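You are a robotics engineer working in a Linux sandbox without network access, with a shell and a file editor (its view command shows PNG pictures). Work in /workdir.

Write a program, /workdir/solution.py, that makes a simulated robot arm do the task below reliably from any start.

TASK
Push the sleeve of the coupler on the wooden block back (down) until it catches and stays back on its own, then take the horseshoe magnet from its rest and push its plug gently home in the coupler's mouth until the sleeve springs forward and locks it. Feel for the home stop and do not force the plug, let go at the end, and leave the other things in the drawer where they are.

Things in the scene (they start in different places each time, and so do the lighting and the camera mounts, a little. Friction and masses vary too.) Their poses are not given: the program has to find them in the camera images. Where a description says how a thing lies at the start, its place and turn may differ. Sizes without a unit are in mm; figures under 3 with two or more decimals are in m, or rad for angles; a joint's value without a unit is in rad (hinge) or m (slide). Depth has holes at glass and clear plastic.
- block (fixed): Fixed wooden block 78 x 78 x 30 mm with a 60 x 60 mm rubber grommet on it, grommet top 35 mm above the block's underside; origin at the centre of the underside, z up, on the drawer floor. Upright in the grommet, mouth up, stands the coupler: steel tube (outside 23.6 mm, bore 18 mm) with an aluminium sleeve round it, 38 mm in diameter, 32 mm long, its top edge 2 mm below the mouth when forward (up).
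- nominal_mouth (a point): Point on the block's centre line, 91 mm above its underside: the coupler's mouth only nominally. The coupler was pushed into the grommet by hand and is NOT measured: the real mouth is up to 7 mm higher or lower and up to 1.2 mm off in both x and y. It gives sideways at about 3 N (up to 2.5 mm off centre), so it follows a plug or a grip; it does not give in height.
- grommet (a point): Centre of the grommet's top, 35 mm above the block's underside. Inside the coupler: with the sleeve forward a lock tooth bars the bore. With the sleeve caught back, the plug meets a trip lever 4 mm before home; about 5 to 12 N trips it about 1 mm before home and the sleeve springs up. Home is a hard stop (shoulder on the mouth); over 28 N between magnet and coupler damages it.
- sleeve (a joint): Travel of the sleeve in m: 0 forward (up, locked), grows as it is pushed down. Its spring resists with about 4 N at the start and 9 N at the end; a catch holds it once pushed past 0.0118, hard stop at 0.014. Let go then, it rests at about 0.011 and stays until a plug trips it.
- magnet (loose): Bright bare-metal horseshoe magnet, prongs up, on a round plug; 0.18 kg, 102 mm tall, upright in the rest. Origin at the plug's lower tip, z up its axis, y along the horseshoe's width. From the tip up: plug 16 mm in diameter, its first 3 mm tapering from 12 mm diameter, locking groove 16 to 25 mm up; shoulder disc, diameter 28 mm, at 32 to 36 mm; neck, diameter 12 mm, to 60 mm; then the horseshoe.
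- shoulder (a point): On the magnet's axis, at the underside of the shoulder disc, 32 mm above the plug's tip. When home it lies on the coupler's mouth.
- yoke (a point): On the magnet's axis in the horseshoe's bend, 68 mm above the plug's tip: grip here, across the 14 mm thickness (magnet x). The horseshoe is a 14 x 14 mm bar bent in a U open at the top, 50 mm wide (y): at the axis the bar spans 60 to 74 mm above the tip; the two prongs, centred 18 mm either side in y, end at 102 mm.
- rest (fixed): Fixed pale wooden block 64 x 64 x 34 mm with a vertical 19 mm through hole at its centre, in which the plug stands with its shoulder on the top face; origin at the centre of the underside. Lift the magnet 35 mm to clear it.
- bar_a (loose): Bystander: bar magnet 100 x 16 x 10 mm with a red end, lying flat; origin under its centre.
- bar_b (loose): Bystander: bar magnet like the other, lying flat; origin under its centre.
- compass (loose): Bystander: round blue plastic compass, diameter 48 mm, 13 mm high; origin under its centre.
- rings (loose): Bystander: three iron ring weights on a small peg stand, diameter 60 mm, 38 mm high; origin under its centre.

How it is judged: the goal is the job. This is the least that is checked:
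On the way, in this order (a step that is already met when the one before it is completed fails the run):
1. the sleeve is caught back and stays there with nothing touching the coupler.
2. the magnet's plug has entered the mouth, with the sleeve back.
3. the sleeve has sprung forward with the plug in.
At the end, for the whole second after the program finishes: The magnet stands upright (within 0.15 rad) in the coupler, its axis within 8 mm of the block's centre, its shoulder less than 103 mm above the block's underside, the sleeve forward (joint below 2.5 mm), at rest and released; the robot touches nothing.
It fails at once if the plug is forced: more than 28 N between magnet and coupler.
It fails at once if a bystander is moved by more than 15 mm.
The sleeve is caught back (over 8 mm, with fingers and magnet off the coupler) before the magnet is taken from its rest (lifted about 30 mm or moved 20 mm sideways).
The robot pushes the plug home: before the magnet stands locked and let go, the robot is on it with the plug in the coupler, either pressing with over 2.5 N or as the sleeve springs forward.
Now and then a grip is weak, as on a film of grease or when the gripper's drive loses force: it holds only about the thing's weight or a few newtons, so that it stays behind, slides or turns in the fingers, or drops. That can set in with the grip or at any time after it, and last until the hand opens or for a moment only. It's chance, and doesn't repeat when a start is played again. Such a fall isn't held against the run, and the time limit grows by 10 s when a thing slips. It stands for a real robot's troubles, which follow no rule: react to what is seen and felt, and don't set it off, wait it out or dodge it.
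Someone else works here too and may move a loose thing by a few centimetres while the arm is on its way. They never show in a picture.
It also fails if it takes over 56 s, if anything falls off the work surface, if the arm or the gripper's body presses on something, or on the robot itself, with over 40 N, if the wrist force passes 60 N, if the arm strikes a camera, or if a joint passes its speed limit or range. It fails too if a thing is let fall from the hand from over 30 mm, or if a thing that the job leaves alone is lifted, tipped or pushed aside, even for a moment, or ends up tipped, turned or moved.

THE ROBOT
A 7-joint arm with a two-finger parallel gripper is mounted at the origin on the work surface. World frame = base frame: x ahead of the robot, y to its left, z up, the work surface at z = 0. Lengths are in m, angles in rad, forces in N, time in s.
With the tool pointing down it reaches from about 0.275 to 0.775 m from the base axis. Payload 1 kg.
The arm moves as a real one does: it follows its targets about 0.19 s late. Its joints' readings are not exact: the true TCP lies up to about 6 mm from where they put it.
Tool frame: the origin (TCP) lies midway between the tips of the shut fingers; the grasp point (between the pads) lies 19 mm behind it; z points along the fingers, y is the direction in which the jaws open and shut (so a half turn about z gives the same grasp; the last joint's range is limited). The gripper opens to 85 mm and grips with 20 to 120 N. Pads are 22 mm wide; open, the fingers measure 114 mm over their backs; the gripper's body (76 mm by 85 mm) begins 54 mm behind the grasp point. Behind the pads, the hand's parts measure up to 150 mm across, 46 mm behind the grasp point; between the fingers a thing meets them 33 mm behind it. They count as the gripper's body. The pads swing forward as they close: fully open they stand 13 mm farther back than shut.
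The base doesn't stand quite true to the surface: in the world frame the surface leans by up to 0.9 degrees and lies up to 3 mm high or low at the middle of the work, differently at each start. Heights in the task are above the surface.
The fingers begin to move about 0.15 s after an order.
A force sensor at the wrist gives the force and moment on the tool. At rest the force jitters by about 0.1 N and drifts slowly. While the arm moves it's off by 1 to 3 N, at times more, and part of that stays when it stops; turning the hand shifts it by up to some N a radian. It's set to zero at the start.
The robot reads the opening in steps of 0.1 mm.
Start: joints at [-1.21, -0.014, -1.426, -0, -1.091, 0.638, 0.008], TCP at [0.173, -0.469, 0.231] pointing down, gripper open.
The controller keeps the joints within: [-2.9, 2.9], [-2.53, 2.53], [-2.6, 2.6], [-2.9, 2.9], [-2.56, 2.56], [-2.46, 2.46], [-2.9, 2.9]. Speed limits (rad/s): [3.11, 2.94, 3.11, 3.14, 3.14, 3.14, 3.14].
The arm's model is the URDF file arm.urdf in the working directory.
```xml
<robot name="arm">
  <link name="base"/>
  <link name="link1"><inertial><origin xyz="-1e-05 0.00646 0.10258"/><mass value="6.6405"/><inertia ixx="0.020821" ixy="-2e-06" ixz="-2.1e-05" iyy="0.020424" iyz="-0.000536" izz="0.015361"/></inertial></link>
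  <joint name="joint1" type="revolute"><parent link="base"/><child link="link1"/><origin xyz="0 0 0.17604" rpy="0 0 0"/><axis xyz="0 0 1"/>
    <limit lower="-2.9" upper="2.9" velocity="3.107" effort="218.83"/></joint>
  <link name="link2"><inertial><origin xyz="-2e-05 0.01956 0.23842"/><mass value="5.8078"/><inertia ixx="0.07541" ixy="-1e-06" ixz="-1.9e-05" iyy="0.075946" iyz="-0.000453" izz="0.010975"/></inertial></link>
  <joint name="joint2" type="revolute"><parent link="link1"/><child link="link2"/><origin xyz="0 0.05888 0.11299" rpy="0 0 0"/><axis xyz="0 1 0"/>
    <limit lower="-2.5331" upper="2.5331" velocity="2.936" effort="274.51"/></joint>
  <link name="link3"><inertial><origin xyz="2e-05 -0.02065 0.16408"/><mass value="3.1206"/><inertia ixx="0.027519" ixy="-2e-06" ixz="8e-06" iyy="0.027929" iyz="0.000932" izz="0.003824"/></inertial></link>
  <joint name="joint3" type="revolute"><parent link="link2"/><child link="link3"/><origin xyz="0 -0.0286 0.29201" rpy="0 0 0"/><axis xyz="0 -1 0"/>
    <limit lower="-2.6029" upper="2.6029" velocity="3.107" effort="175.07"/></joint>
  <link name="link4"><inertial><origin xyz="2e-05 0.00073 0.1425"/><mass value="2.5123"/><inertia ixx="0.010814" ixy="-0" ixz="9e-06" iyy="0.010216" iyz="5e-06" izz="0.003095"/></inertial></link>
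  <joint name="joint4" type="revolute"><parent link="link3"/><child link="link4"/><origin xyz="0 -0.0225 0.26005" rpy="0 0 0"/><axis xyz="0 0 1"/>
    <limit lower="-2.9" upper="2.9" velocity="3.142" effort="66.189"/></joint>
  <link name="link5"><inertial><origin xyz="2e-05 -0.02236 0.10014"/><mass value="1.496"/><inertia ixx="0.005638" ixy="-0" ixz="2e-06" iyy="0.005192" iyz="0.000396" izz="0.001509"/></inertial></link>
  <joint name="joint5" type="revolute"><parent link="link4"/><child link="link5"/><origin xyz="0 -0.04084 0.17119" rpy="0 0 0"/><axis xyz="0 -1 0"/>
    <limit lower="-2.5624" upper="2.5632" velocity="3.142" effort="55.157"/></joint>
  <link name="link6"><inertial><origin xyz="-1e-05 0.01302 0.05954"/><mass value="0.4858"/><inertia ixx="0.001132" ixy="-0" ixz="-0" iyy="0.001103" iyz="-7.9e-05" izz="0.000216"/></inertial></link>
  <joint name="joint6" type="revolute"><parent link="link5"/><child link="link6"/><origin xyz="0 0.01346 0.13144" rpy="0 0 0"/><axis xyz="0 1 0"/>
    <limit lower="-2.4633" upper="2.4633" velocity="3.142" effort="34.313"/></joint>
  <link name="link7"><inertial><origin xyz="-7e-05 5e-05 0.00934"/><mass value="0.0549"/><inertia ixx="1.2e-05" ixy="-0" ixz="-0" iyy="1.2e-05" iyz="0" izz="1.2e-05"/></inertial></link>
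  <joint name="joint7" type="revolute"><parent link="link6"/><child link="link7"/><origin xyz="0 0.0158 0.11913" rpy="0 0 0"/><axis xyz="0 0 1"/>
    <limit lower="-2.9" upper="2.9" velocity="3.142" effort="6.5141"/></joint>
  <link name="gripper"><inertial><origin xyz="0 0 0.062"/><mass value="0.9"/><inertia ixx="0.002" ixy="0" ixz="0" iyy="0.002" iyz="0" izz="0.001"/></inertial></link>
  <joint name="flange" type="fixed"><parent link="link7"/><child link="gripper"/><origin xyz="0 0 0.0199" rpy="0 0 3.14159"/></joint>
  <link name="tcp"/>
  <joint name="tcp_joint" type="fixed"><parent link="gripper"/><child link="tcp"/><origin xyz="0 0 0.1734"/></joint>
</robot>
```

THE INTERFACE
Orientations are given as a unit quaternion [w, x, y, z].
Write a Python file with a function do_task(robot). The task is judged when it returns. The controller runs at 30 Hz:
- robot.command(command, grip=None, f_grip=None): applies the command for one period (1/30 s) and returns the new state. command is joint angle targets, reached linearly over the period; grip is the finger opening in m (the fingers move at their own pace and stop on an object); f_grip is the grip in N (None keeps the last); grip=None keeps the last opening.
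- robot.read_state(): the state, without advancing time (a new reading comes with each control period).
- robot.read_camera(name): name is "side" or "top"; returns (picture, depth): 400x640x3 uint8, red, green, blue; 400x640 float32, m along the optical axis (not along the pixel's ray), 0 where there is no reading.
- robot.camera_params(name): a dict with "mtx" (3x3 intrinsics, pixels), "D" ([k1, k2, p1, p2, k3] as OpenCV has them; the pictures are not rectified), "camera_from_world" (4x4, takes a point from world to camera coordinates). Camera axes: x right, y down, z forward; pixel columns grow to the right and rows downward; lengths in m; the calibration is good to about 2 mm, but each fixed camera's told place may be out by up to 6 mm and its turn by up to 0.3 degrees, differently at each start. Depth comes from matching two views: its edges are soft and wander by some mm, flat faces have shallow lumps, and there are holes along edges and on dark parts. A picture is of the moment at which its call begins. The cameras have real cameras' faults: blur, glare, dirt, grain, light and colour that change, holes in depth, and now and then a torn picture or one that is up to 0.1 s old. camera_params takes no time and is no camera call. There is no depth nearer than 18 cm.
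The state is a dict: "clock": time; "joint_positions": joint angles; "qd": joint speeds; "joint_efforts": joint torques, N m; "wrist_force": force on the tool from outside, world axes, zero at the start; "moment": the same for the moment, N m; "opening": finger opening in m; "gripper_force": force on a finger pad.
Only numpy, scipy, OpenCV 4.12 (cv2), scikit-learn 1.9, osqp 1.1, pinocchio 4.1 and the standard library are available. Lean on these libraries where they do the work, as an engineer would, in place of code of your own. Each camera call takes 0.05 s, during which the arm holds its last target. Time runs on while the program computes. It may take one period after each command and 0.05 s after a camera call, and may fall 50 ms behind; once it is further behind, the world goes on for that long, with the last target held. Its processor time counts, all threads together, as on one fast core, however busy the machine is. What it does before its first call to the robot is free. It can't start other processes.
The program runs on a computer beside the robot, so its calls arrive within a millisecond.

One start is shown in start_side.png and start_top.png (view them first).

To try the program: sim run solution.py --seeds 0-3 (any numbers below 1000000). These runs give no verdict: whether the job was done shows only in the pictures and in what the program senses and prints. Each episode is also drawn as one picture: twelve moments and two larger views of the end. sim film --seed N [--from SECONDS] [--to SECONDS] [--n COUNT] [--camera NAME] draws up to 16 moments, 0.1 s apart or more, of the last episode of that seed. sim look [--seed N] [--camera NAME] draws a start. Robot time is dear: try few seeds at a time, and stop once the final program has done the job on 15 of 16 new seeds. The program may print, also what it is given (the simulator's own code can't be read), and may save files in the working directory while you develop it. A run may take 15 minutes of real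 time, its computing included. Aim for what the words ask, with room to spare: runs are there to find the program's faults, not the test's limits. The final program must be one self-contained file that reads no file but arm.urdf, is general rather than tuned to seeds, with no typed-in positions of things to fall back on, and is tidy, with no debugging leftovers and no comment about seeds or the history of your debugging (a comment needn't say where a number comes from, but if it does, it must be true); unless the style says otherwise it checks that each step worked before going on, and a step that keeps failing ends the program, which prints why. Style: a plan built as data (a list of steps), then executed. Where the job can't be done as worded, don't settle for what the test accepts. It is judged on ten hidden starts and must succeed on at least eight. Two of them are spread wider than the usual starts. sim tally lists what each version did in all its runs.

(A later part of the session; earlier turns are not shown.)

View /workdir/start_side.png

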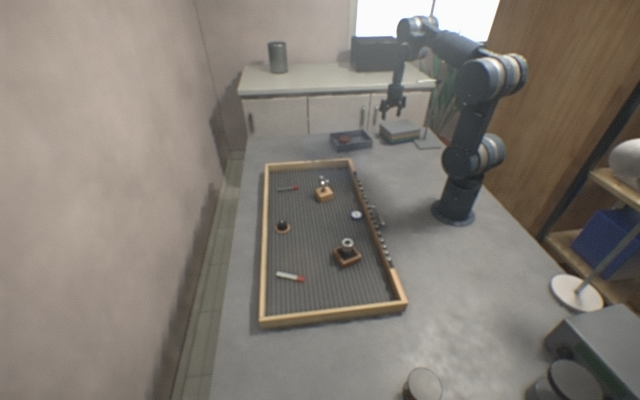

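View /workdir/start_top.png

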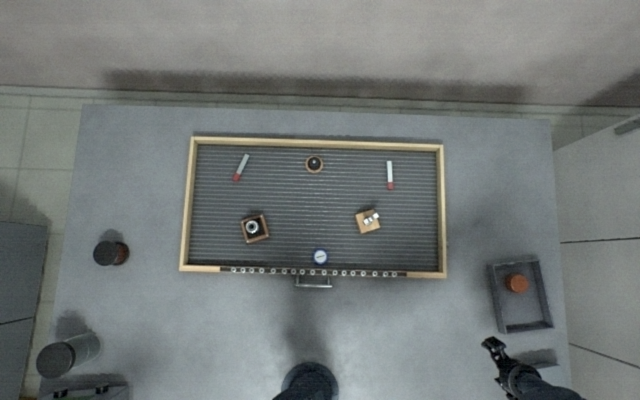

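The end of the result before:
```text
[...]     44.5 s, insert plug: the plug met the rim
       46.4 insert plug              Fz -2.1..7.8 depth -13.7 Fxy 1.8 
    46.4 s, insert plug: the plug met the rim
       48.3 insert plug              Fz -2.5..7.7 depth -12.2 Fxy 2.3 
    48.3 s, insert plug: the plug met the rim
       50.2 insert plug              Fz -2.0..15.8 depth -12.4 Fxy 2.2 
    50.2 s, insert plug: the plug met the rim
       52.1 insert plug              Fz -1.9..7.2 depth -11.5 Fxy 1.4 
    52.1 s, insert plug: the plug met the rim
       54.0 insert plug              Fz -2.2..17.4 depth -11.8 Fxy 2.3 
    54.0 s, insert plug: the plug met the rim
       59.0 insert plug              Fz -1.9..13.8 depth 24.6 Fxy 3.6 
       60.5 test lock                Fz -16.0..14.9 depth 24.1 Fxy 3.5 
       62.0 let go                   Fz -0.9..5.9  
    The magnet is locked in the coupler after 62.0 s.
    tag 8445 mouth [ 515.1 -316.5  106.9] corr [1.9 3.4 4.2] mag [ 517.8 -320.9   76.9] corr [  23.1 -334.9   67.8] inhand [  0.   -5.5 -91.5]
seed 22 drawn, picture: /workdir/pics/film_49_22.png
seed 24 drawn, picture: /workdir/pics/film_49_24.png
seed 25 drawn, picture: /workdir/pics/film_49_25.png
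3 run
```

```bash
cd /workdir; sed -n '/^# -* the job/,$p' solution.py; awk 'length>120' solution.py; wc -l solution.py; python3 -m pyflakes solution.py 2>/dev/null
```

```bash
cd /workdir; sim run solution.py --seeds 1000-1007
```

```text
# ---------------------------------------------------------------- the job

class Job:
    """What is known of the scene, and the steps that act on it."""

    def __init__(self, robot, model):
        self.arm = Arm(robot, model)
        self.view = TopView(robot)
        self.lookout = None              # where the hand hides nothing from the camera
        self.floor = 0.0                 # the floor's height as the camera has it
        self.outline = None              # of the drawer's floor
        self.first_relief = self.relief = None
        self.mouth_seen = None           # the coupler's mouth as the camera has it
        self.mouth = None                # the same, refined by touch
        self.sleeve_edge = None          # height of the forward sleeve's top edge, by touch
        self.magnet_seen = None          # the standing plug's tip as the camera has it
        self.magnet = None               # the same, refined by touch
        self.magnet_axis = 0.0           # direction of the horseshoe's width
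        self.in_coupler = False          # the magnet stands in the coupler, not in the rest
        self.fallen = None               # how the magnet lies, if it has dropped
        self.obstacles = None            # what stands around it
        self.held_width = self.gripped_at = MAGNET_THICKNESS
        self.tip_in_hand = np.zeros(3)   # the plug's tip from the TCP, at zero yaw
        self.hanging = np.zeros(3)       # wrist force with the magnet held free
        self.rim_shifts = iter(())
        self.met_rim = False

    def fly_over(self, point, yaw, lean=0.0, watch=None):
        arm = self.arm
        height = max(arm.target[2], self.floor + 0.14)
        climb = [at_height(arm.target, height)] if arm.target[2] < height else []
        arm.glide(*climb, at_height(point, height), yaw=yaw, lean=lean, watch=watch)

    def touch_from_camera(self, point):
        """Correct a point seen by the camera with the error that touch found at the coupler."""
        return point + self.mouth - self.mouth_seen

    # ---- looking

    def look(self, frames):
        self.relief = self.view.cloud(frames) @ self.arm.frame - self.floor * UP
        return tall_blobs(self.relief, self.outline)

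    def spot_magnet(self, blobs, tip_height=PLUG_TIP_IN_REST):
        blob = find_magnet(blobs, tip_height)
        if blob is not None:
            self.magnet_seen, self.magnet_axis = np.r_[blob.centre, self.floor + tip_height], blob.axis
        return blob is not None

    def survey(self):
        arm, cloud = self.arm, self.view.cloud(5)
        floor = drawer_floor(cloud)
        plane = fit_plane(floor)
        arm.set_floor_normal(np.r_[-plane[:2], 1.0])
        self.floor, self.lookout = plane[2], arm.target.copy()
        self.outline = cv2.convexHull((floor @ arm.frame)[:, :2].astype(np.float32))
        self.first_relief = cloud @ arm.frame - self.floor * UP
        blobs = tall_blobs(self.first_relief, self.outline)
        coupler = find_coupler(blobs)
        if coupler is None or not self.spot_magnet(blobs):
            raise StepFailed("the coupler and the magnet are not both in sight")
        self.mouth_seen = np.r_[coupler.centre, self.floor + coupler.top + RING_READS_LOW + SLEEVE_BELOW_MOUTH]
        self.mouth = self.mouth_seen.copy()

    def glance_at_magnet(self):
        """Take a fresh fix on the magnet, unless the arm hides it."""
        self.spot_magnet(self.look(3))

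    def seek_magnet(self):
        """Draw back out of the picture and see where a lost magnet has ended up."""
        arm = self.arm
        arm.target[2], arm.grip_force = arm.position[2], LIGHT_GRIP
        arm.set_fingers(self.held_width + 0.02)
        arm.glide(at_height(arm.target, self.lookout[2]), self.lookout,
                  yaw=azimuth(self.lookout) - np.pi / 2, lean=0.0)
        blobs = self.look(5)
        self.in_coupler = self.spot_magnet(blobs, self.mouth_seen[2] - self.floor - PLUG_DEPTH_STANDING)
        if self.in_coupler or self.spot_magnet(blobs):
            return "feel magnet width"
        self.fallen = find_fallen_magnet(self.relief, self.first_relief, self.outline)
        if self.fallen is None:
            raise StepFailed("the magnet neither stands in the rest or the coupler nor lies on the floor")
        self.obstacles = obstacles_around(self.relief, self.fallen)
        return "pick up fallen magnet"

    # ---- the sleeve

    def feel_coupler(self):
        arm = self.arm
        arm.opening = SLEEVE_DIAMETER + 0.030
        arm.settle()
        self.mouth = moved_along(self.mouth, heading(arm.yaw), sum(arm.feel_centre(SLEEVE_DIAMETER)))

    def feel_coupler_sideways(self):
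        arm = self.arm
        arm.set_fingers(WIDE_OPEN)
        self.fly_over(self.mouth, azimuth(self.mouth) - np.pi / 2)
        arm.glide(self.mouth - 0.031 * UP)
        self.feel_coupler()

    def push_sleeve(self):
        """Press the sleeve to its stop with the finger tips, back off, and check that it stays down."""
        arm = self.arm
        arm.opening = max(arm.opening, 0.06)
        arm.glide(self.mouth + 0.016 * UP)
        arm.opening = PUSH_OPENING
        arm.wait(0.4)
        free, edge = arm.wrench(5)[2], None
        while (force := arm.wrench()[2] - free) < 12.5:
            if edge is None and force > 2.0 and arm.pad_force > TOUCH:
                edge = arm.position[2] + 0.0003
            if arm.target[2] < (self.mouth[2] - 0.028 if edge is None else edge - SLEEVE_STOP - 0.007):
                break
            near_stop = edge is not None and arm.target[2] < edge - SLEEVE_CATCH
            arm.target[2] -= (0.006 if near_stop else 0.016) * DT
            arm.tick()
        bottom = arm.position[2]
        arm.back_off(0.006)
        if edge is not None and edge - bottom > SLEEVE_STOP / 2:
            self.sleeve_edge = edge
            self.mouth[2] = edge + SLEEVE_BELOW_MOUTH
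        if self.sleeve_edge is None or self.sleeve_edge - bottom < SLEEVE_CATCH:
            raise StepFailed("the sleeve did not go down to its catch")
        if arm.wrench()[2] - free > 3.0:
            raise StepFailed("the sleeve came up again")

    def feel_coupler_lengthways(self):
        arm = self.arm
        arm.set_fingers(0.08)
        arm.glide(self.mouth - 0.034 * UP, yaw=arm.jaws_along(azimuth(self.mouth), self.mouth))
        self.feel_coupler()
        arm.opening = WIDE_OPEN

    def refeel_coupler(self):
        """The finger tips may have missed the sleeve: measure it both ways before pushing again."""
        self.feel_coupler_lengthways()
        return "feel coupler sideways"

    # ---- the magnet

    def feel_magnet_width(self):
        arm = self.arm
        self.magnet = self.touch_from_camera(self.magnet_seen)
        self.held_width, self.tip_in_hand = MAGNET_THICKNESS, -TCP_ABOVE_TIP * UP
        arm.opening = WIDE_OPEN
        self.fly_over(self.magnet, arm.jaws_along(self.magnet_axis, self.magnet))
        arm.glide(self.magnet + (TCP_ABOVE_TIP + 0.006) * UP)
        arm.opening = MAGNET_WIDTH + 0.018
        arm.settle()
        self.magnet = moved_along(self.magnet, heading(arm.yaw), sum(arm.feel_centre(MAGNET_WIDTH)))

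    def feel_magnet_thickness(self):
        arm = self.arm
        arm.opening = 0.075
        arm.glide(self.magnet + TCP_ABOVE_TIP * UP, yaw=arm.jaws_along(self.magnet_axis + np.pi / 2, self.magnet))
        arm.set_fingers(MAGNET_THICKNESS + 0.022)
        arm.settle()
        self.magnet = moved_along(self.magnet, heading(arm.yaw), arm.feel_centre(MAGNET_THICKNESS)[0])

    def grip_is_weak(self):
        return self.arm.pad_force < self.arm.grip_force / 2

    def check_hold(self):
        """The fingers stand at the magnet's width and have not closed any further since they gripped."""
        opening = self.arm.state["opening"]
        if abs(opening - self.held_width) > 0.004 or opening < self.gripped_at - 0.0012:
            raise StepFailed("the magnet is not between the pads", "seek magnet")

    def check_free_to_lift(self):
        self.check_hold()
        if self.plug_force()[2] < -4.0:
            raise StepFailed("the magnet is held down: it must have slid into the coupler", "seek magnet")

    def close_on_magnet(self, force):
        arm = self.arm
        self.hanging = arm.wrench(3)[:3] - MAGNET_WEIGHT * UP
        self.tip_in_hand = turn(-arm.yaw) @ (self.magnet - arm.position) * [0, 1, 1]
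        arm.opening, arm.grip_force = 0.0, force
        arm.wait(0.5)
        self.gripped_at = arm.state["opening"]
        self.check_hold()
        if self.grip_is_weak():
            raise StepFailed("the grip is weak")

    def grip_magnet(self):
        """Grip the standing magnet; lightly in the coupler, as the closing pads press it down."""
        arm = self.arm
        arm.glide(self.magnet - turn(arm.yaw) @ self.tip_in_hand)
        arm.settle()
        arm.set_fingers(self.held_width + 0.007)
        if arm.pad_force > 0.5:
            arm.set_fingers(self.held_width + 0.03)
            raise StepFailed("the magnet is not midway between the fingers", "seek magnet")
        self.close_on_magnet(LIGHT_GRIP if self.in_coupler else FIRM_GRIP)

    def loosen(self):
        """Open the fingers off the standing magnet so that it can be gripped afresh."""
        self.arm.set_fingers(self.held_width + 0.016)
        return "grip magnet"

    def hover_over_mouth(self, *via, yaw, lean, watch):
        """Bring the plug's tip over the mouth, passing over the `via` points at that height."""
        arm = self.arm
        above = self.mouth + HOVER * UP - turn(yaw) @ self.tip_in_hand
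        arm.glide(*(at_height(point, above[2]) for point in via), above, yaw=yaw, lean=lean, watch=watch)
        arm.settle()
        self.hanging = arm.wrench(4)[:3]
        self.rim_shifts, self.met_rim = iter(np.diff([np.zeros(3), *RIM_SEARCH], axis=0)), False

    def carry_magnet(self):
        arm, grasp = self.arm, self.arm.target.copy()

        def watch():
            self.check_hold()
            if self.grip_is_weak() and arm.target[2] < grasp[2] + 0.75 * PLUG_LENGTH:
                arm.target[2] = arm.position[2]
                arm.wait(0.2)
                raise StepFailed("the grip went weak with the plug still in the rest", "loosen")

        if not self.in_coupler:
            self.hover_over_mouth(grasp, yaw=arm.yaw + azimuth(self.mouth) - azimuth(grasp), lean=0.0, watch=watch)

    # ---- a fallen magnet

    def horseshoe_grip(self, fallen):
        """(TCP, yaw, lean) for the lying horseshoe, or None. Leaning towards the plug leaves less to turn later."""
        grip = at_height(fallen.tip + fallen.lie.grip_distance * fallen.direction, fallen.lie.grip_height)
        yaw = self.arm.jaws_along(azimuth(fallen.direction) + np.pi / 2, grip)
        for lean in -np.sign(fallen.direction @ heading(yaw + np.pi / 2)) * np.radians([25, 35, 15]):
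            if (wrist_reach(grip, yaw, lean) < MAX_WRIST_REACH
                    and hand_has_room(self.obstacles, grip, yaw, lean, fallen.lie.width + PLAY)):
                return grip, yaw, lean
        return None

    def reach_down(self, grip, yaw, lean, width):
        """Straddle the fallen magnet at a TCP given as the camera has it, with its height above the floor."""
        arm = self.arm
        self.magnet, grip = (self.touch_from_camera(point + self.floor * UP) for point in (self.fallen.tip, grip))
        arm.opening, self.held_width = width + PLAY, width
        self.fly_over(grip, yaw, lean)
        arm.glide(grip)
        arm.settle(patience=0.4)

    def move_fallen_magnet(self):
        """Take the magnet by its plug and lay it down at the nearest place with room for the proper grip."""
        arm, fallen = self.arm, self.fallen
        grip = at_height(fallen.tip + PLUG_LENGTH / 2 * fallen.direction, 0.007)
        yaw = arm.jaws_along(azimuth(fallen.direction) + np.pi / 2, grip)

        def will_do(shift):
            moved = fallen._replace(tip=fallen.tip + shift)
            return (inside(self.outline, moved.tip) and not under_magnet(self.obstacles, moved, 0.008).any()
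                    and hand_has_room(self.obstacles, grip + shift, yaw, 0.0, PLUG_DIAMETER + PLAY)
                    and self.horseshoe_grip(moved) is not None)

        shifts = (far * heading(angle) for far in (0.04, 0.07, 0.1, 0.13) for angle in np.radians(range(0, 360, 30)))
        shift = next(filter(will_do, shifts), None)
        if shift is None or not hand_has_room(self.obstacles, grip, yaw, 0.0, PLUG_DIAMETER + PLAY):
            raise StepFailed("the fingers cannot get at the fallen magnet without disturbing something")
        self.reach_down(grip, yaw, 0.0, PLUG_DIAMETER)
        self.close_on_magnet(FIRM_GRIP)
        start = arm.target.copy()
        arm.glide(start + 0.04 * UP, start + shift + 0.04 * UP, start + shift + 0.003 * UP, watch=self.check_hold)
        arm.wait(0.1)
        arm.set_fingers(PLUG_DIAMETER + PLAY)
        self.fallen = fallen._replace(tip=fallen.tip + shift)

    def pick_up_fallen_magnet(self):
        pose, lie = self.horseshoe_grip(self.fallen), self.fallen.lie
        if pose is None:
            return "move fallen magnet"
        self.reach_down(*pose, lie.width)
        if lie is FLAT:
            self.magnet[2] = self.feel_floor() + lie.tip_height
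        self.close_on_magnet(FIRM_GRIP)

    def feel_floor(self):
        """Touch the floor with the open fingers, then make room for the pads to swing forward."""
        arm, start = self.arm, self.arm.target[2]
        while arm.pad_force < 0.5:
            if arm.target[2] < start - 0.025:
                raise StepFailed("the floor is not where it was seen")
            arm.target[2] -= 0.012 * DT
            arm.tick()
        floor = arm.position[2] + pad_setback(arm.opening) * np.cos(arm.lean) - PAD_WIDTH / 2 * abs(np.sin(arm.lean))
        arm.back_off(0.003)
        if floor > self.touch_from_camera(self.floor * UP)[2] + 0.007:
            raise StepFailed("a finger came down on something")
        arm.target[2] = arm.position[2] + 0.002
        arm.settle(patience=0.4)
        return floor

    def stand_magnet_up(self):
        """Carry the lying magnet to the coupler and tip the hand sideways, wrist over the drawer, till it hangs."""
        arm = self.arm
        sense = np.sign(self.fallen.direction @ heading(arm.yaw + np.pi / 2))
        swing = sense * (np.pi / 2 - self.fallen.lie.slope)
        lean = arm.lean + swing
        self.tip_in_hand = turn(0.0, swing) @ self.tip_in_hand
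        inward = np.sign(np.cross(self.mouth, np.r_[self.outline.mean(axis=(0, 1)), 0.0])[2])
        yaw = azimuth(self.mouth) - (np.pi if sense * inward > 0 else 0.0)
        high = self.mouth[2] + HOVER - self.tip_in_hand[2]
        arm.glide(at_height(arm.target, high), at_height(self.mouth, high), yaw=yaw, lean=0.0, watch=self.check_hold)
        self.hover_over_mouth(yaw=yaw, lean=lean, watch=self.check_hold)
        return "insert plug"

    # ---- the plug

    def plug_depth(self):
        return self.mouth[2] - self.arm.position[2] - self.tip_in_hand[2]

    def plug_force(self):
        return self.arm.wrench()[:3] - self.hanging

    def side_load(self):
        """The sideways force on the plug beyond what the yielding coupler takes up."""
        side = at_height(self.plug_force(), 0.0)
        return side * (1.0 - 5.0 / max(np.linalg.norm(side), 5.0))

    def creep(self, speed):
        """One period up or down with the magnet, giving way to side load."""
        self.arm.target += (np.clip(0.001 * self.side_load(), -0.004, 0.004) + speed * UP) * DT
        self.arm.tick()
        self.check_hold()

    def step_off_rim(self):
        """Lift clear, and shift the way the taper is pushed or else to the search pattern's next point."""
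        arm, load = self.arm, self.side_load()
        shift = 0.002 * load / np.linalg.norm(load) if load.any() else turn(arm.yaw) @ next(self.rim_shifts, 0 * UP)
        self.met_rim = True
        arm.back_off(0.001, watch=self.check_free_to_lift)
        arm.glide(at_height(arm.target + shift, arm.position[2] + 0.0015), watch=self.check_free_to_lift)
        arm.wait(0.1)

    def note_in_coupler(self):
        self.in_coupler = True
        self.magnet = at_height(self.arm.position + turn(self.arm.yaw) @ self.tip_in_hand,
                                self.mouth[2] - PLUG_DEPTH_STANDING)

    def insert_plug(self):
        """Feed the plug down over the trip lever until the home stop is felt."""
        arm = self.arm
        peak, tripped_at = 0.0, -np.inf
        while True:
            force, depth = self.plug_force(), self.plug_depth()
            if depth < RIM_DEPTH and (force[2] > RIM_FORCE or np.linalg.norm(force) > TRIP_FORCE):
                self.step_off_rim()
                raise StepFailed("the plug met the rim")
            if depth > PLUG_LENGTH + 0.008:
                self.note_in_coupler()
                arm.target[2] = arm.position[2]
                raise StepFailed("no home stop: the magnet slides in the fingers", "loosen")
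            if peak > 3.5 and force[2] < peak - 1.5:
                peak, tripped_at = 0.0, depth
            peak = max(peak, force[2])
            limit = HOME_FORCE if depth < tripped_at + 0.0015 else TRIP_FORCE
            if force[2] > limit or np.linalg.norm(force) > TRIP_FORCE + 3.0:
                break
            if force[2] > 2.0 or depth > PLUG_LENGTH - 0.007:
                self.creep(-0.004)
            else:
                self.creep(-0.006 if self.met_rim and depth < 0.002 else -0.011)
        self.note_in_coupler()
        arm.target[2] = arm.position[2] + 0.001

    def test_lock(self):
        """Tug lightly to feel that the lock holds, then set the shoulder back down on the mouth."""
        arm = self.arm
        home = arm.position[2]
        while ((force := self.plug_force()[2]) > -TUG_FORCE
               and arm.position[2] < home + 0.007 and arm.target[2] < home + 0.015):
            self.creep(0.008 if force > 2.0 else 0.003)
        arm.target[2] = arm.position[2] - 0.002
        while self.plug_force()[2] < 2.5 and arm.position[2] > home + 0.0006 and arm.target[2] > home - 0.008:
            self.creep(-0.004)
        arm.target[2] = arm.position[2]
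        if force > -TUG_FORCE:
            raise StepFailed("the magnet did not hold against a tug")

    def let_go(self):
        arm = self.arm
        arm.set_fingers(self.held_width + 0.03)
        if arm.pad_force > TOUCH:
            raise StepFailed("the fingers still touch the magnet")
        arm.glide(arm.target + 0.08 * UP)
        arm.settle()
        return "done"


# A step leads on to the next one unless its action names another. After a failure the plan goes on
# from `resume`, until the step has failed `tries` times. The steps after "let go" are recoveries.
Step = namedtuple("Step", "name action resume tries")

PLAN = [
    Step("survey", Job.survey, "survey", 4),
    Step("feel coupler sideways", Job.feel_coupler_sideways, "feel coupler sideways", 2),
    Step("push sleeve", Job.push_sleeve, "refeel coupler", 3),
    Step("feel coupler lengthways", Job.feel_coupler_lengthways, "feel coupler lengthways", 2),
    Step("glance at magnet", Job.glance_at_magnet, "glance at magnet", 1),
    Step("feel magnet width", Job.feel_magnet_width, "seek magnet", 2),
    Step("feel magnet thickness", Job.feel_magnet_thickness, "seek magnet", 2),
    Step("grip magnet", Job.grip_magnet, "loosen", 3),
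    Step("carry magnet", Job.carry_magnet, "seek magnet", 3),
    Step("insert plug", Job.insert_plug, "insert plug", len(RIM_SEARCH) + 1),
    Step("test lock", Job.test_lock, "loosen", 3),
    Step("let go", Job.let_go, "let go", 2),
    Step("refeel coupler", Job.refeel_coupler, "refeel coupler", 2),
    Step("loosen", Job.loosen, "loosen", 1),
    Step("seek magnet", Job.seek_magnet, "seek magnet", 2),
    Step("move fallen magnet", Job.move_fallen_magnet, "seek magnet", 2),
    Step("pick up fallen magnet", Job.pick_up_fallen_magnet, "seek magnet", 2),
    Step("stand magnet up", Job.stand_magnet_up, "seek magnet", 2),
]


def execute(plan, job):
    names = [step.name for step in plan]
    failures = dict.fromkeys(names, 0)
    name = names[0]
    while name != "done":
        index = names.index(name)
        step = plan[index]
        try:
            name = step.action(job) or names[index + 1]
        except StepFailed as failure:
            failures[name] += 1
            print(f"{job.arm.state['clock']:.1f} s, {name}: {failure}")
            if failures[name] >= step.tries or failure.resume == "give up":
                print(f"Giving up at '{name}': {failure}.")
                return
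            name = failure.resume or step.resume
    print(f"The magnet is locked in the coupler after {job.arm.state['clock']:.1f} s.")


def do_task(robot):
    execute(PLAN, Job(robot, pin.buildModelFromUrdf("arm.urdf")))
855 solution.py
```

```text
seed 1000: ran (36.72 s, 0.05 s of it while the program computed)
  peaks (forces smoothed over 0.04 s; joint_speed as a share of its limit): {'wrist_N': 14.09, 'joint_speed': 0.64}
  printed:
    The magnet is locked in the coupler after 35.4 s.
seed 1001: ran (36.43 s)
  peaks (forces smoothed over 0.04 s; joint_speed as a share of its limit): {'wrist_N': 14.34, 'joint_speed': 0.61}
  printed:
    The magnet is locked in the coupler after 35.1 s.
seed 1002: ran (34.8 s)
  peaks (forces smoothed over 0.04 s; joint_speed as a share of its limit): {'wrist_N': 14.04, 'joint_speed': 0.61}
  printed:
    The magnet is locked in the coupler after 33.5 s.
seed 1003: ran (36.27 s)
  peaks (forces smoothed over 0.04 s; joint_speed as a share of its limit): {'wrist_N': 15.59, 'joint_speed': 0.61}
  printed:
    The magnet is locked in the coupler after 35.0 s.
seed 1004: ran (34.83 s)
  peaks (forces smoothed over 0.04 s; joint_speed as a share of its limit): {'wrist_N': 12.48, 'joint_speed': 0.61}
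  printed:
    The magnet is locked in the coupler after 33.5 s.
seed 1005: ran (36.53 s)
  peaks (forces smoothed over 0.04 s; joint_speed as a share of its limit): {'wrist_N': 12.54, 'joint_speed': 0.61}
  printed:
    The magnet is locked in the coupler after 35.2 s.
seed 1006: ran (34.77 s)
  peaks (forces smoothed over 0.04 s; joint_speed as a share of its limit): {'wrist_N': 13.86, 'joint_speed': 0.63}
  printed:
    The magnet is locked in the coupler after 33.5 s.
seed 1007: ran (36.67 s)
  peaks (forces smoothed over 0.04 s; joint_speed as a share of its limit): {'wrist_N': 13.3, 'joint_speed': 0.72}
  printed:
    The magnet is locked in the coupler after 35.4 s.
seed 1000 drawn, picture: /workdir/pics/film_57_1000.png
seed 1001 drawn, picture: /workdir/pics/film_57_1001.png
seed 1002 drawn, picture: /workdir/pics/film_57_1002.png
seed 1003 drawn, picture: /workdir/pics/film_57_1003.png
seed 1004 drawn, picture: /workdir/pics/film_57_1004.png
seed 1005 drawn, picture: /workdir/pics/film_57_1005.png
seed 1006 drawn, picture: /workdir/pics/film_57_1006.png
seed 1007 drawn, picture: /workdir/pics/film_57_1007.png
8 run
```

```bash
cd /workdir; sim run solution.py --seeds 1008-1015 | grep -v drawn; python3 - <<'E'
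import cv2,glob,numpy as np
T=[]
for s in range(1000,1016):
    im=cv2.imread(sorted(glob.glob(f'pics/film_*_{s}.png'))[-1]); c=im[790:1050,790:1010]
    c=cv2.resize(c,None,fx=1.7,fy=1.7,interpolation=cv2.INTER_CUBIC); cv2.putText(c,str(s),(4,18),0,.6,(0,255,255),2); T.append(c)
cv2.imwrite('pics/ends.png',np.vstack([np.hstack(T[i:i+4]) for i in range(0,16,4)]))
E
sim tally solution.py
```

View /workdir/pics/ends.png

```text
seed 1008: ran (35.57 s)
  peaks (forces smoothed over 0.04 s; joint_speed as a share of its limit): {'wrist_N': 16.09, 'joint_speed': 0.63}
  printed:
    21.4 s, grip magnet: the grip is weak
    The magnet is locked in the coupler after 34.3 s.
seed 1009: ran (36.23 s)
  peaks (forces smoothed over 0.04 s; joint_speed as a share of its limit): {'wrist_N': 14.76, 'joint_speed': 0.6}
  printed:
    The magnet is locked in the coupler after 34.9 s.
seed 1010: ran (38.23 s)
  peaks (forces smoothed over 0.04 s; joint_speed as a share of its limit): {'wrist_N': 14.48, 'joint_speed': 0.61}
  printed:
    The magnet is locked in the coupler after 36.9 s.
seed 1011: ran (35.07 s)
  peaks (forces smoothed over 0.04 s; joint_speed as a share of its limit): {'wrist_N': 14.1, 'joint_speed': 0.73}
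  printed:
    The magnet is locked in the coupler after 33.8 s.
seed 1012: ran (35.7 s)
  peaks (forces smoothed over 0.04 s; joint_speed as a share of its limit): {'wrist_N': 13.17, 'joint_speed': 0.61}
  printed:
    The magnet is locked in the coupler after 34.4 s.
seed 1013: ran (36.63 s)
  peaks (forces smoothed over 0.04 s; joint_speed as a share of its limit): {'wrist_N': 14.42, 'joint_speed': 0.61}
  printed:
    The magnet is locked in the coupler after 35.3 s.
seed 1014: ran (36.93 s)
  peaks (forces smoothed over 0.04 s; joint_speed as a share of its limit): {'wrist_N': 12.49, 'joint_speed': 0.72}
  printed:
    The magnet is locked in the coupler after 35.6 s.
seed 1015: ran (36.4 s)
  peaks (forces smoothed over 0.04 s; joint_speed as a share of its limit): {'wrist_N': 13.31, 'joint_speed': 0.61}
  printed:
    The magnet is locked in the coupler after 35.1 s.
8 run
version 1, grab.py: 6 runs, on seeds 0-5; peak wrist force 0 N, highest fall 0 mm, largest shift of a thing to be left alone 0 mm
version 2, e1.py: 1 runs, on seeds 0; peak wrist force 34 N, highest fall 0 mm, largest shift of a thing to be left alone 0 mm
version 3, dev.py: 15 runs, on seeds 1-13; peak wrist force 20 N, highest fall 0 mm, largest shift of a thing to be left alone 0 mm
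version 4, drop0.py: 5 runs, on seeds 20-24; peak wrist force 11 N, highest fall 99 mm, largest shift of a thing to be left alone 2 mm
version 5, t_drop.py: 4 runs, on seeds 21-24; peak wrist force 42 N, highest fall 85 mm, largest shift of a thing to be left alone 21 mm
version 6, t_inj.py: 4 runs, on seeds 21-24; peak wrist force 57 N, highest fall 26 mm, largest shift of a thing to be left alone 0 mm
version 7, t_inj.py: 2 runs, on seeds 21,24; peak wrist force 16 N, highest fall 21 mm, largest shift of a thing to be left alone 0 mm
version 8, t_drop.py: 12 runs, on seeds 22,24-27; peak wrist force 26 N, highest fall 105 mm, largest shift of a thing to be left alone 39 mm
version 9, solution.py as it stands: 16 runs, on seeds 1000-1015; peak wrist force 16 N, highest fall 0 mm, largest shift of a thing to be left alone 0 mm
```

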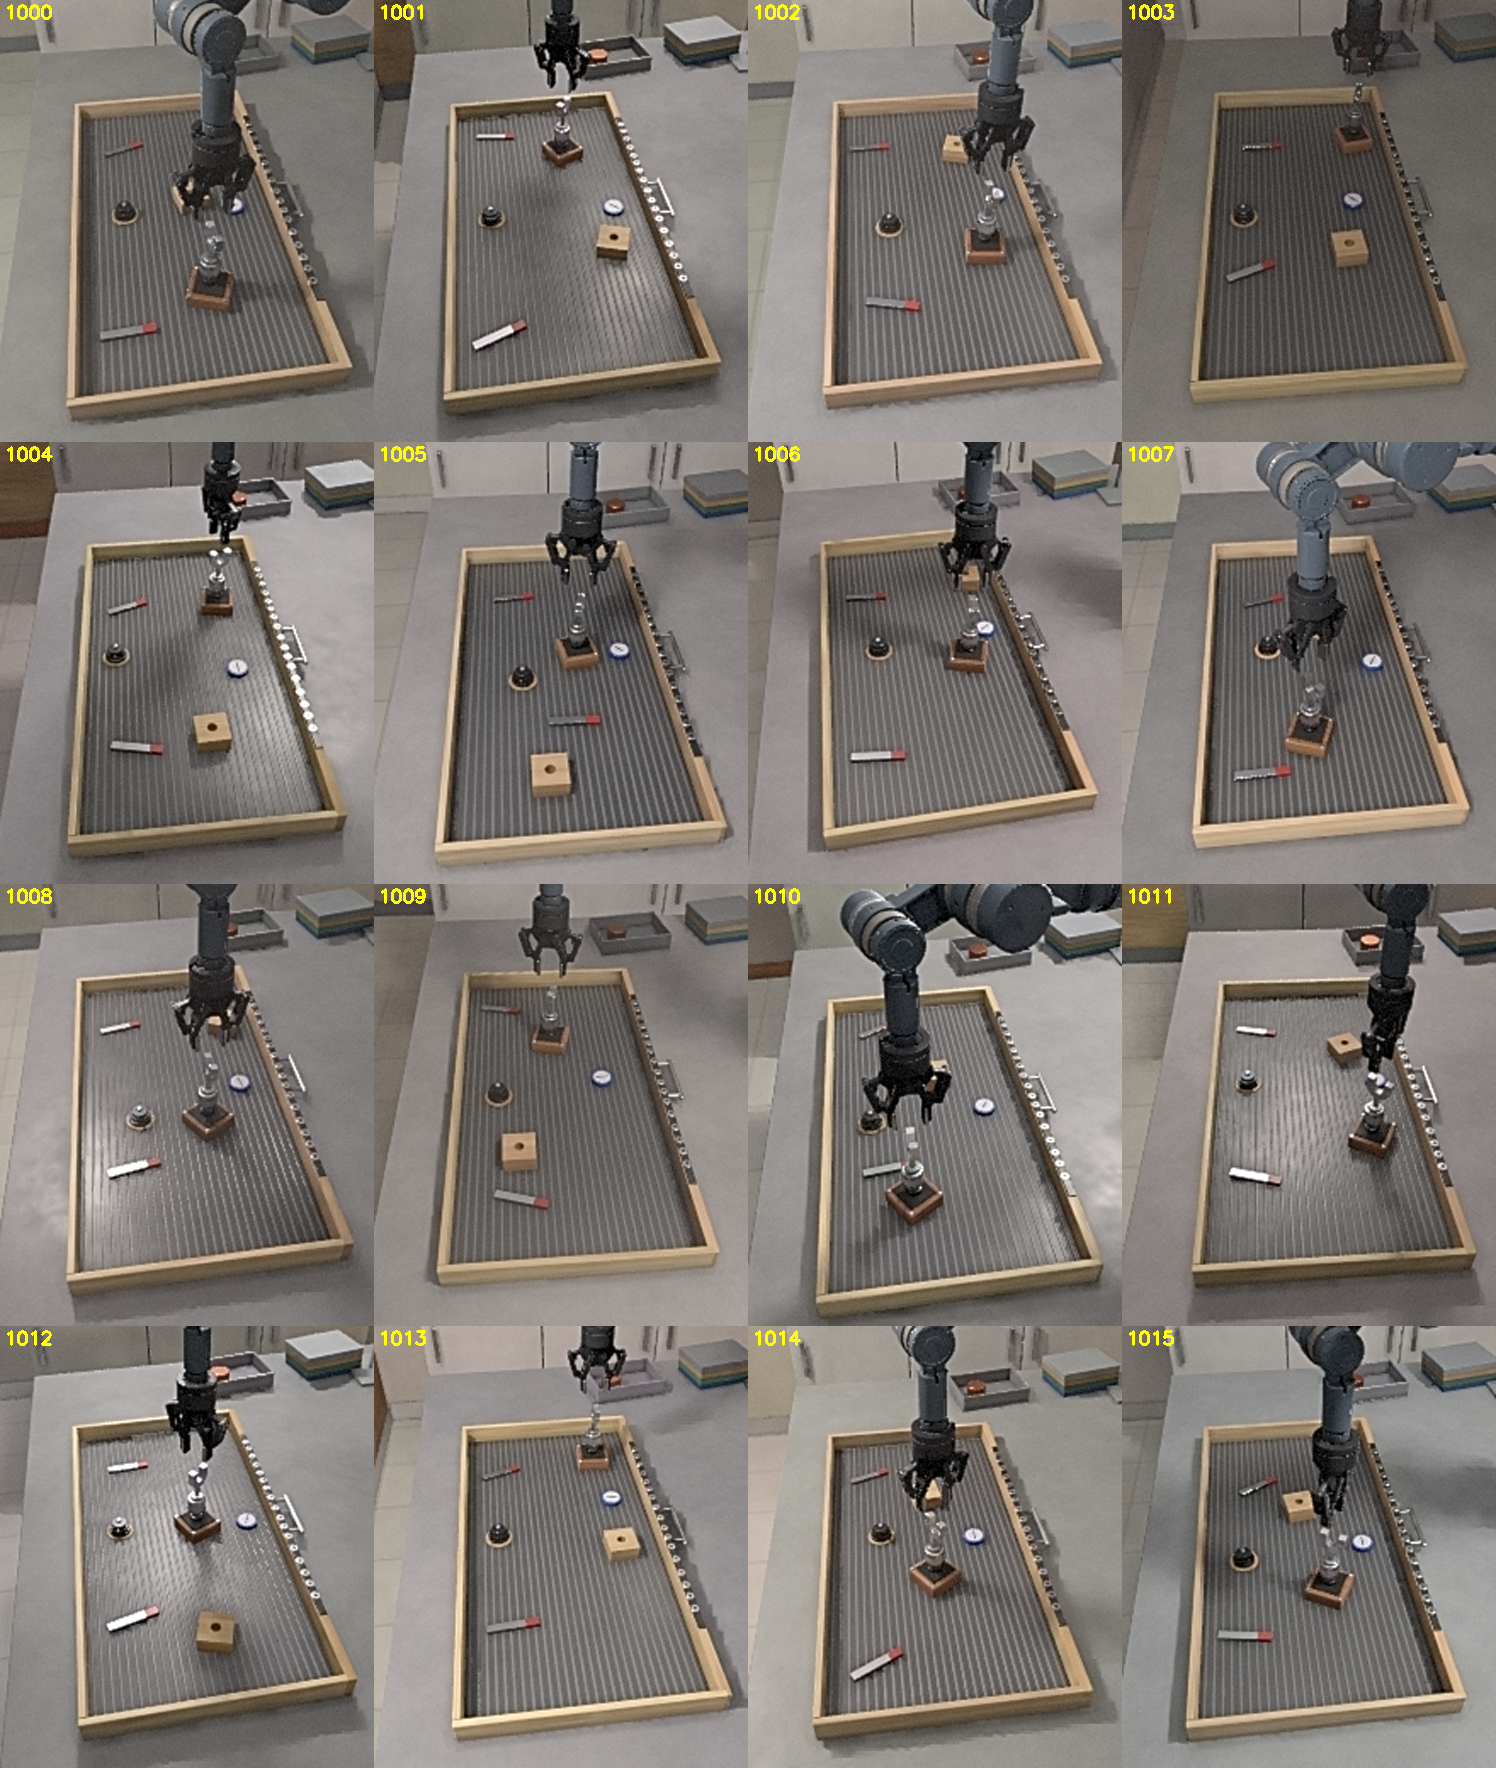

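```bash
cd /workdir; python3 - <<'E'
import pickle,numpy as np,cv2,solution as S
for t in '8445 5650 5687 15198 7249'.split():
    I=pickle.load(open(f'data/cl_{t}.pkl','rb')); fr,fl=I[2][2]; r0,r1=(I[k][1]@fr-fl*S.UP for k in(0,2))
    o=cv2.convexHull(S.drawer_floor(I[0][1].astype(float))[:,:2].astype(np.float32))
    gone=((r0[...,2]>.007)&(r0[...,2]<.03)&(r1[...,2]<.003)&(r0[...,2]-r1[...,2]>.007)).astype(np.uint8)
    n,l,st,_=cv2.connectedComponentsWithStats(gone)
    print(t,[(int(st[i,4]),r0[l==i].mean(0).round(3).tolist()) for i in range(1,n) if st[i,4]>12 and S.inside(o,r0[l==i].mean(0))])
E
mkdir -p dev && mv data dev.py drop0.py e1.py grab.py lib.py off*.py percep.py show.py t_*.py v1.py vf.py vr.py v1_solution.bak dev/; rm -rf __pycache__; ls; sim tally solution.py | tail -1
```

```text
8445 []
5650 []
5687 []
15198 []
7249 [(139, [0.456, -0.002, 0.011])]
arm.urdf
dev
pics
solution.py
start_side.png
start_top.png
version 9, solution.py as it stands: 16 runs, on seeds 1000-1015; peak wrist force 16 N, highest fall 0 mm, largest shift of a thing to be left alone 0 mm
```

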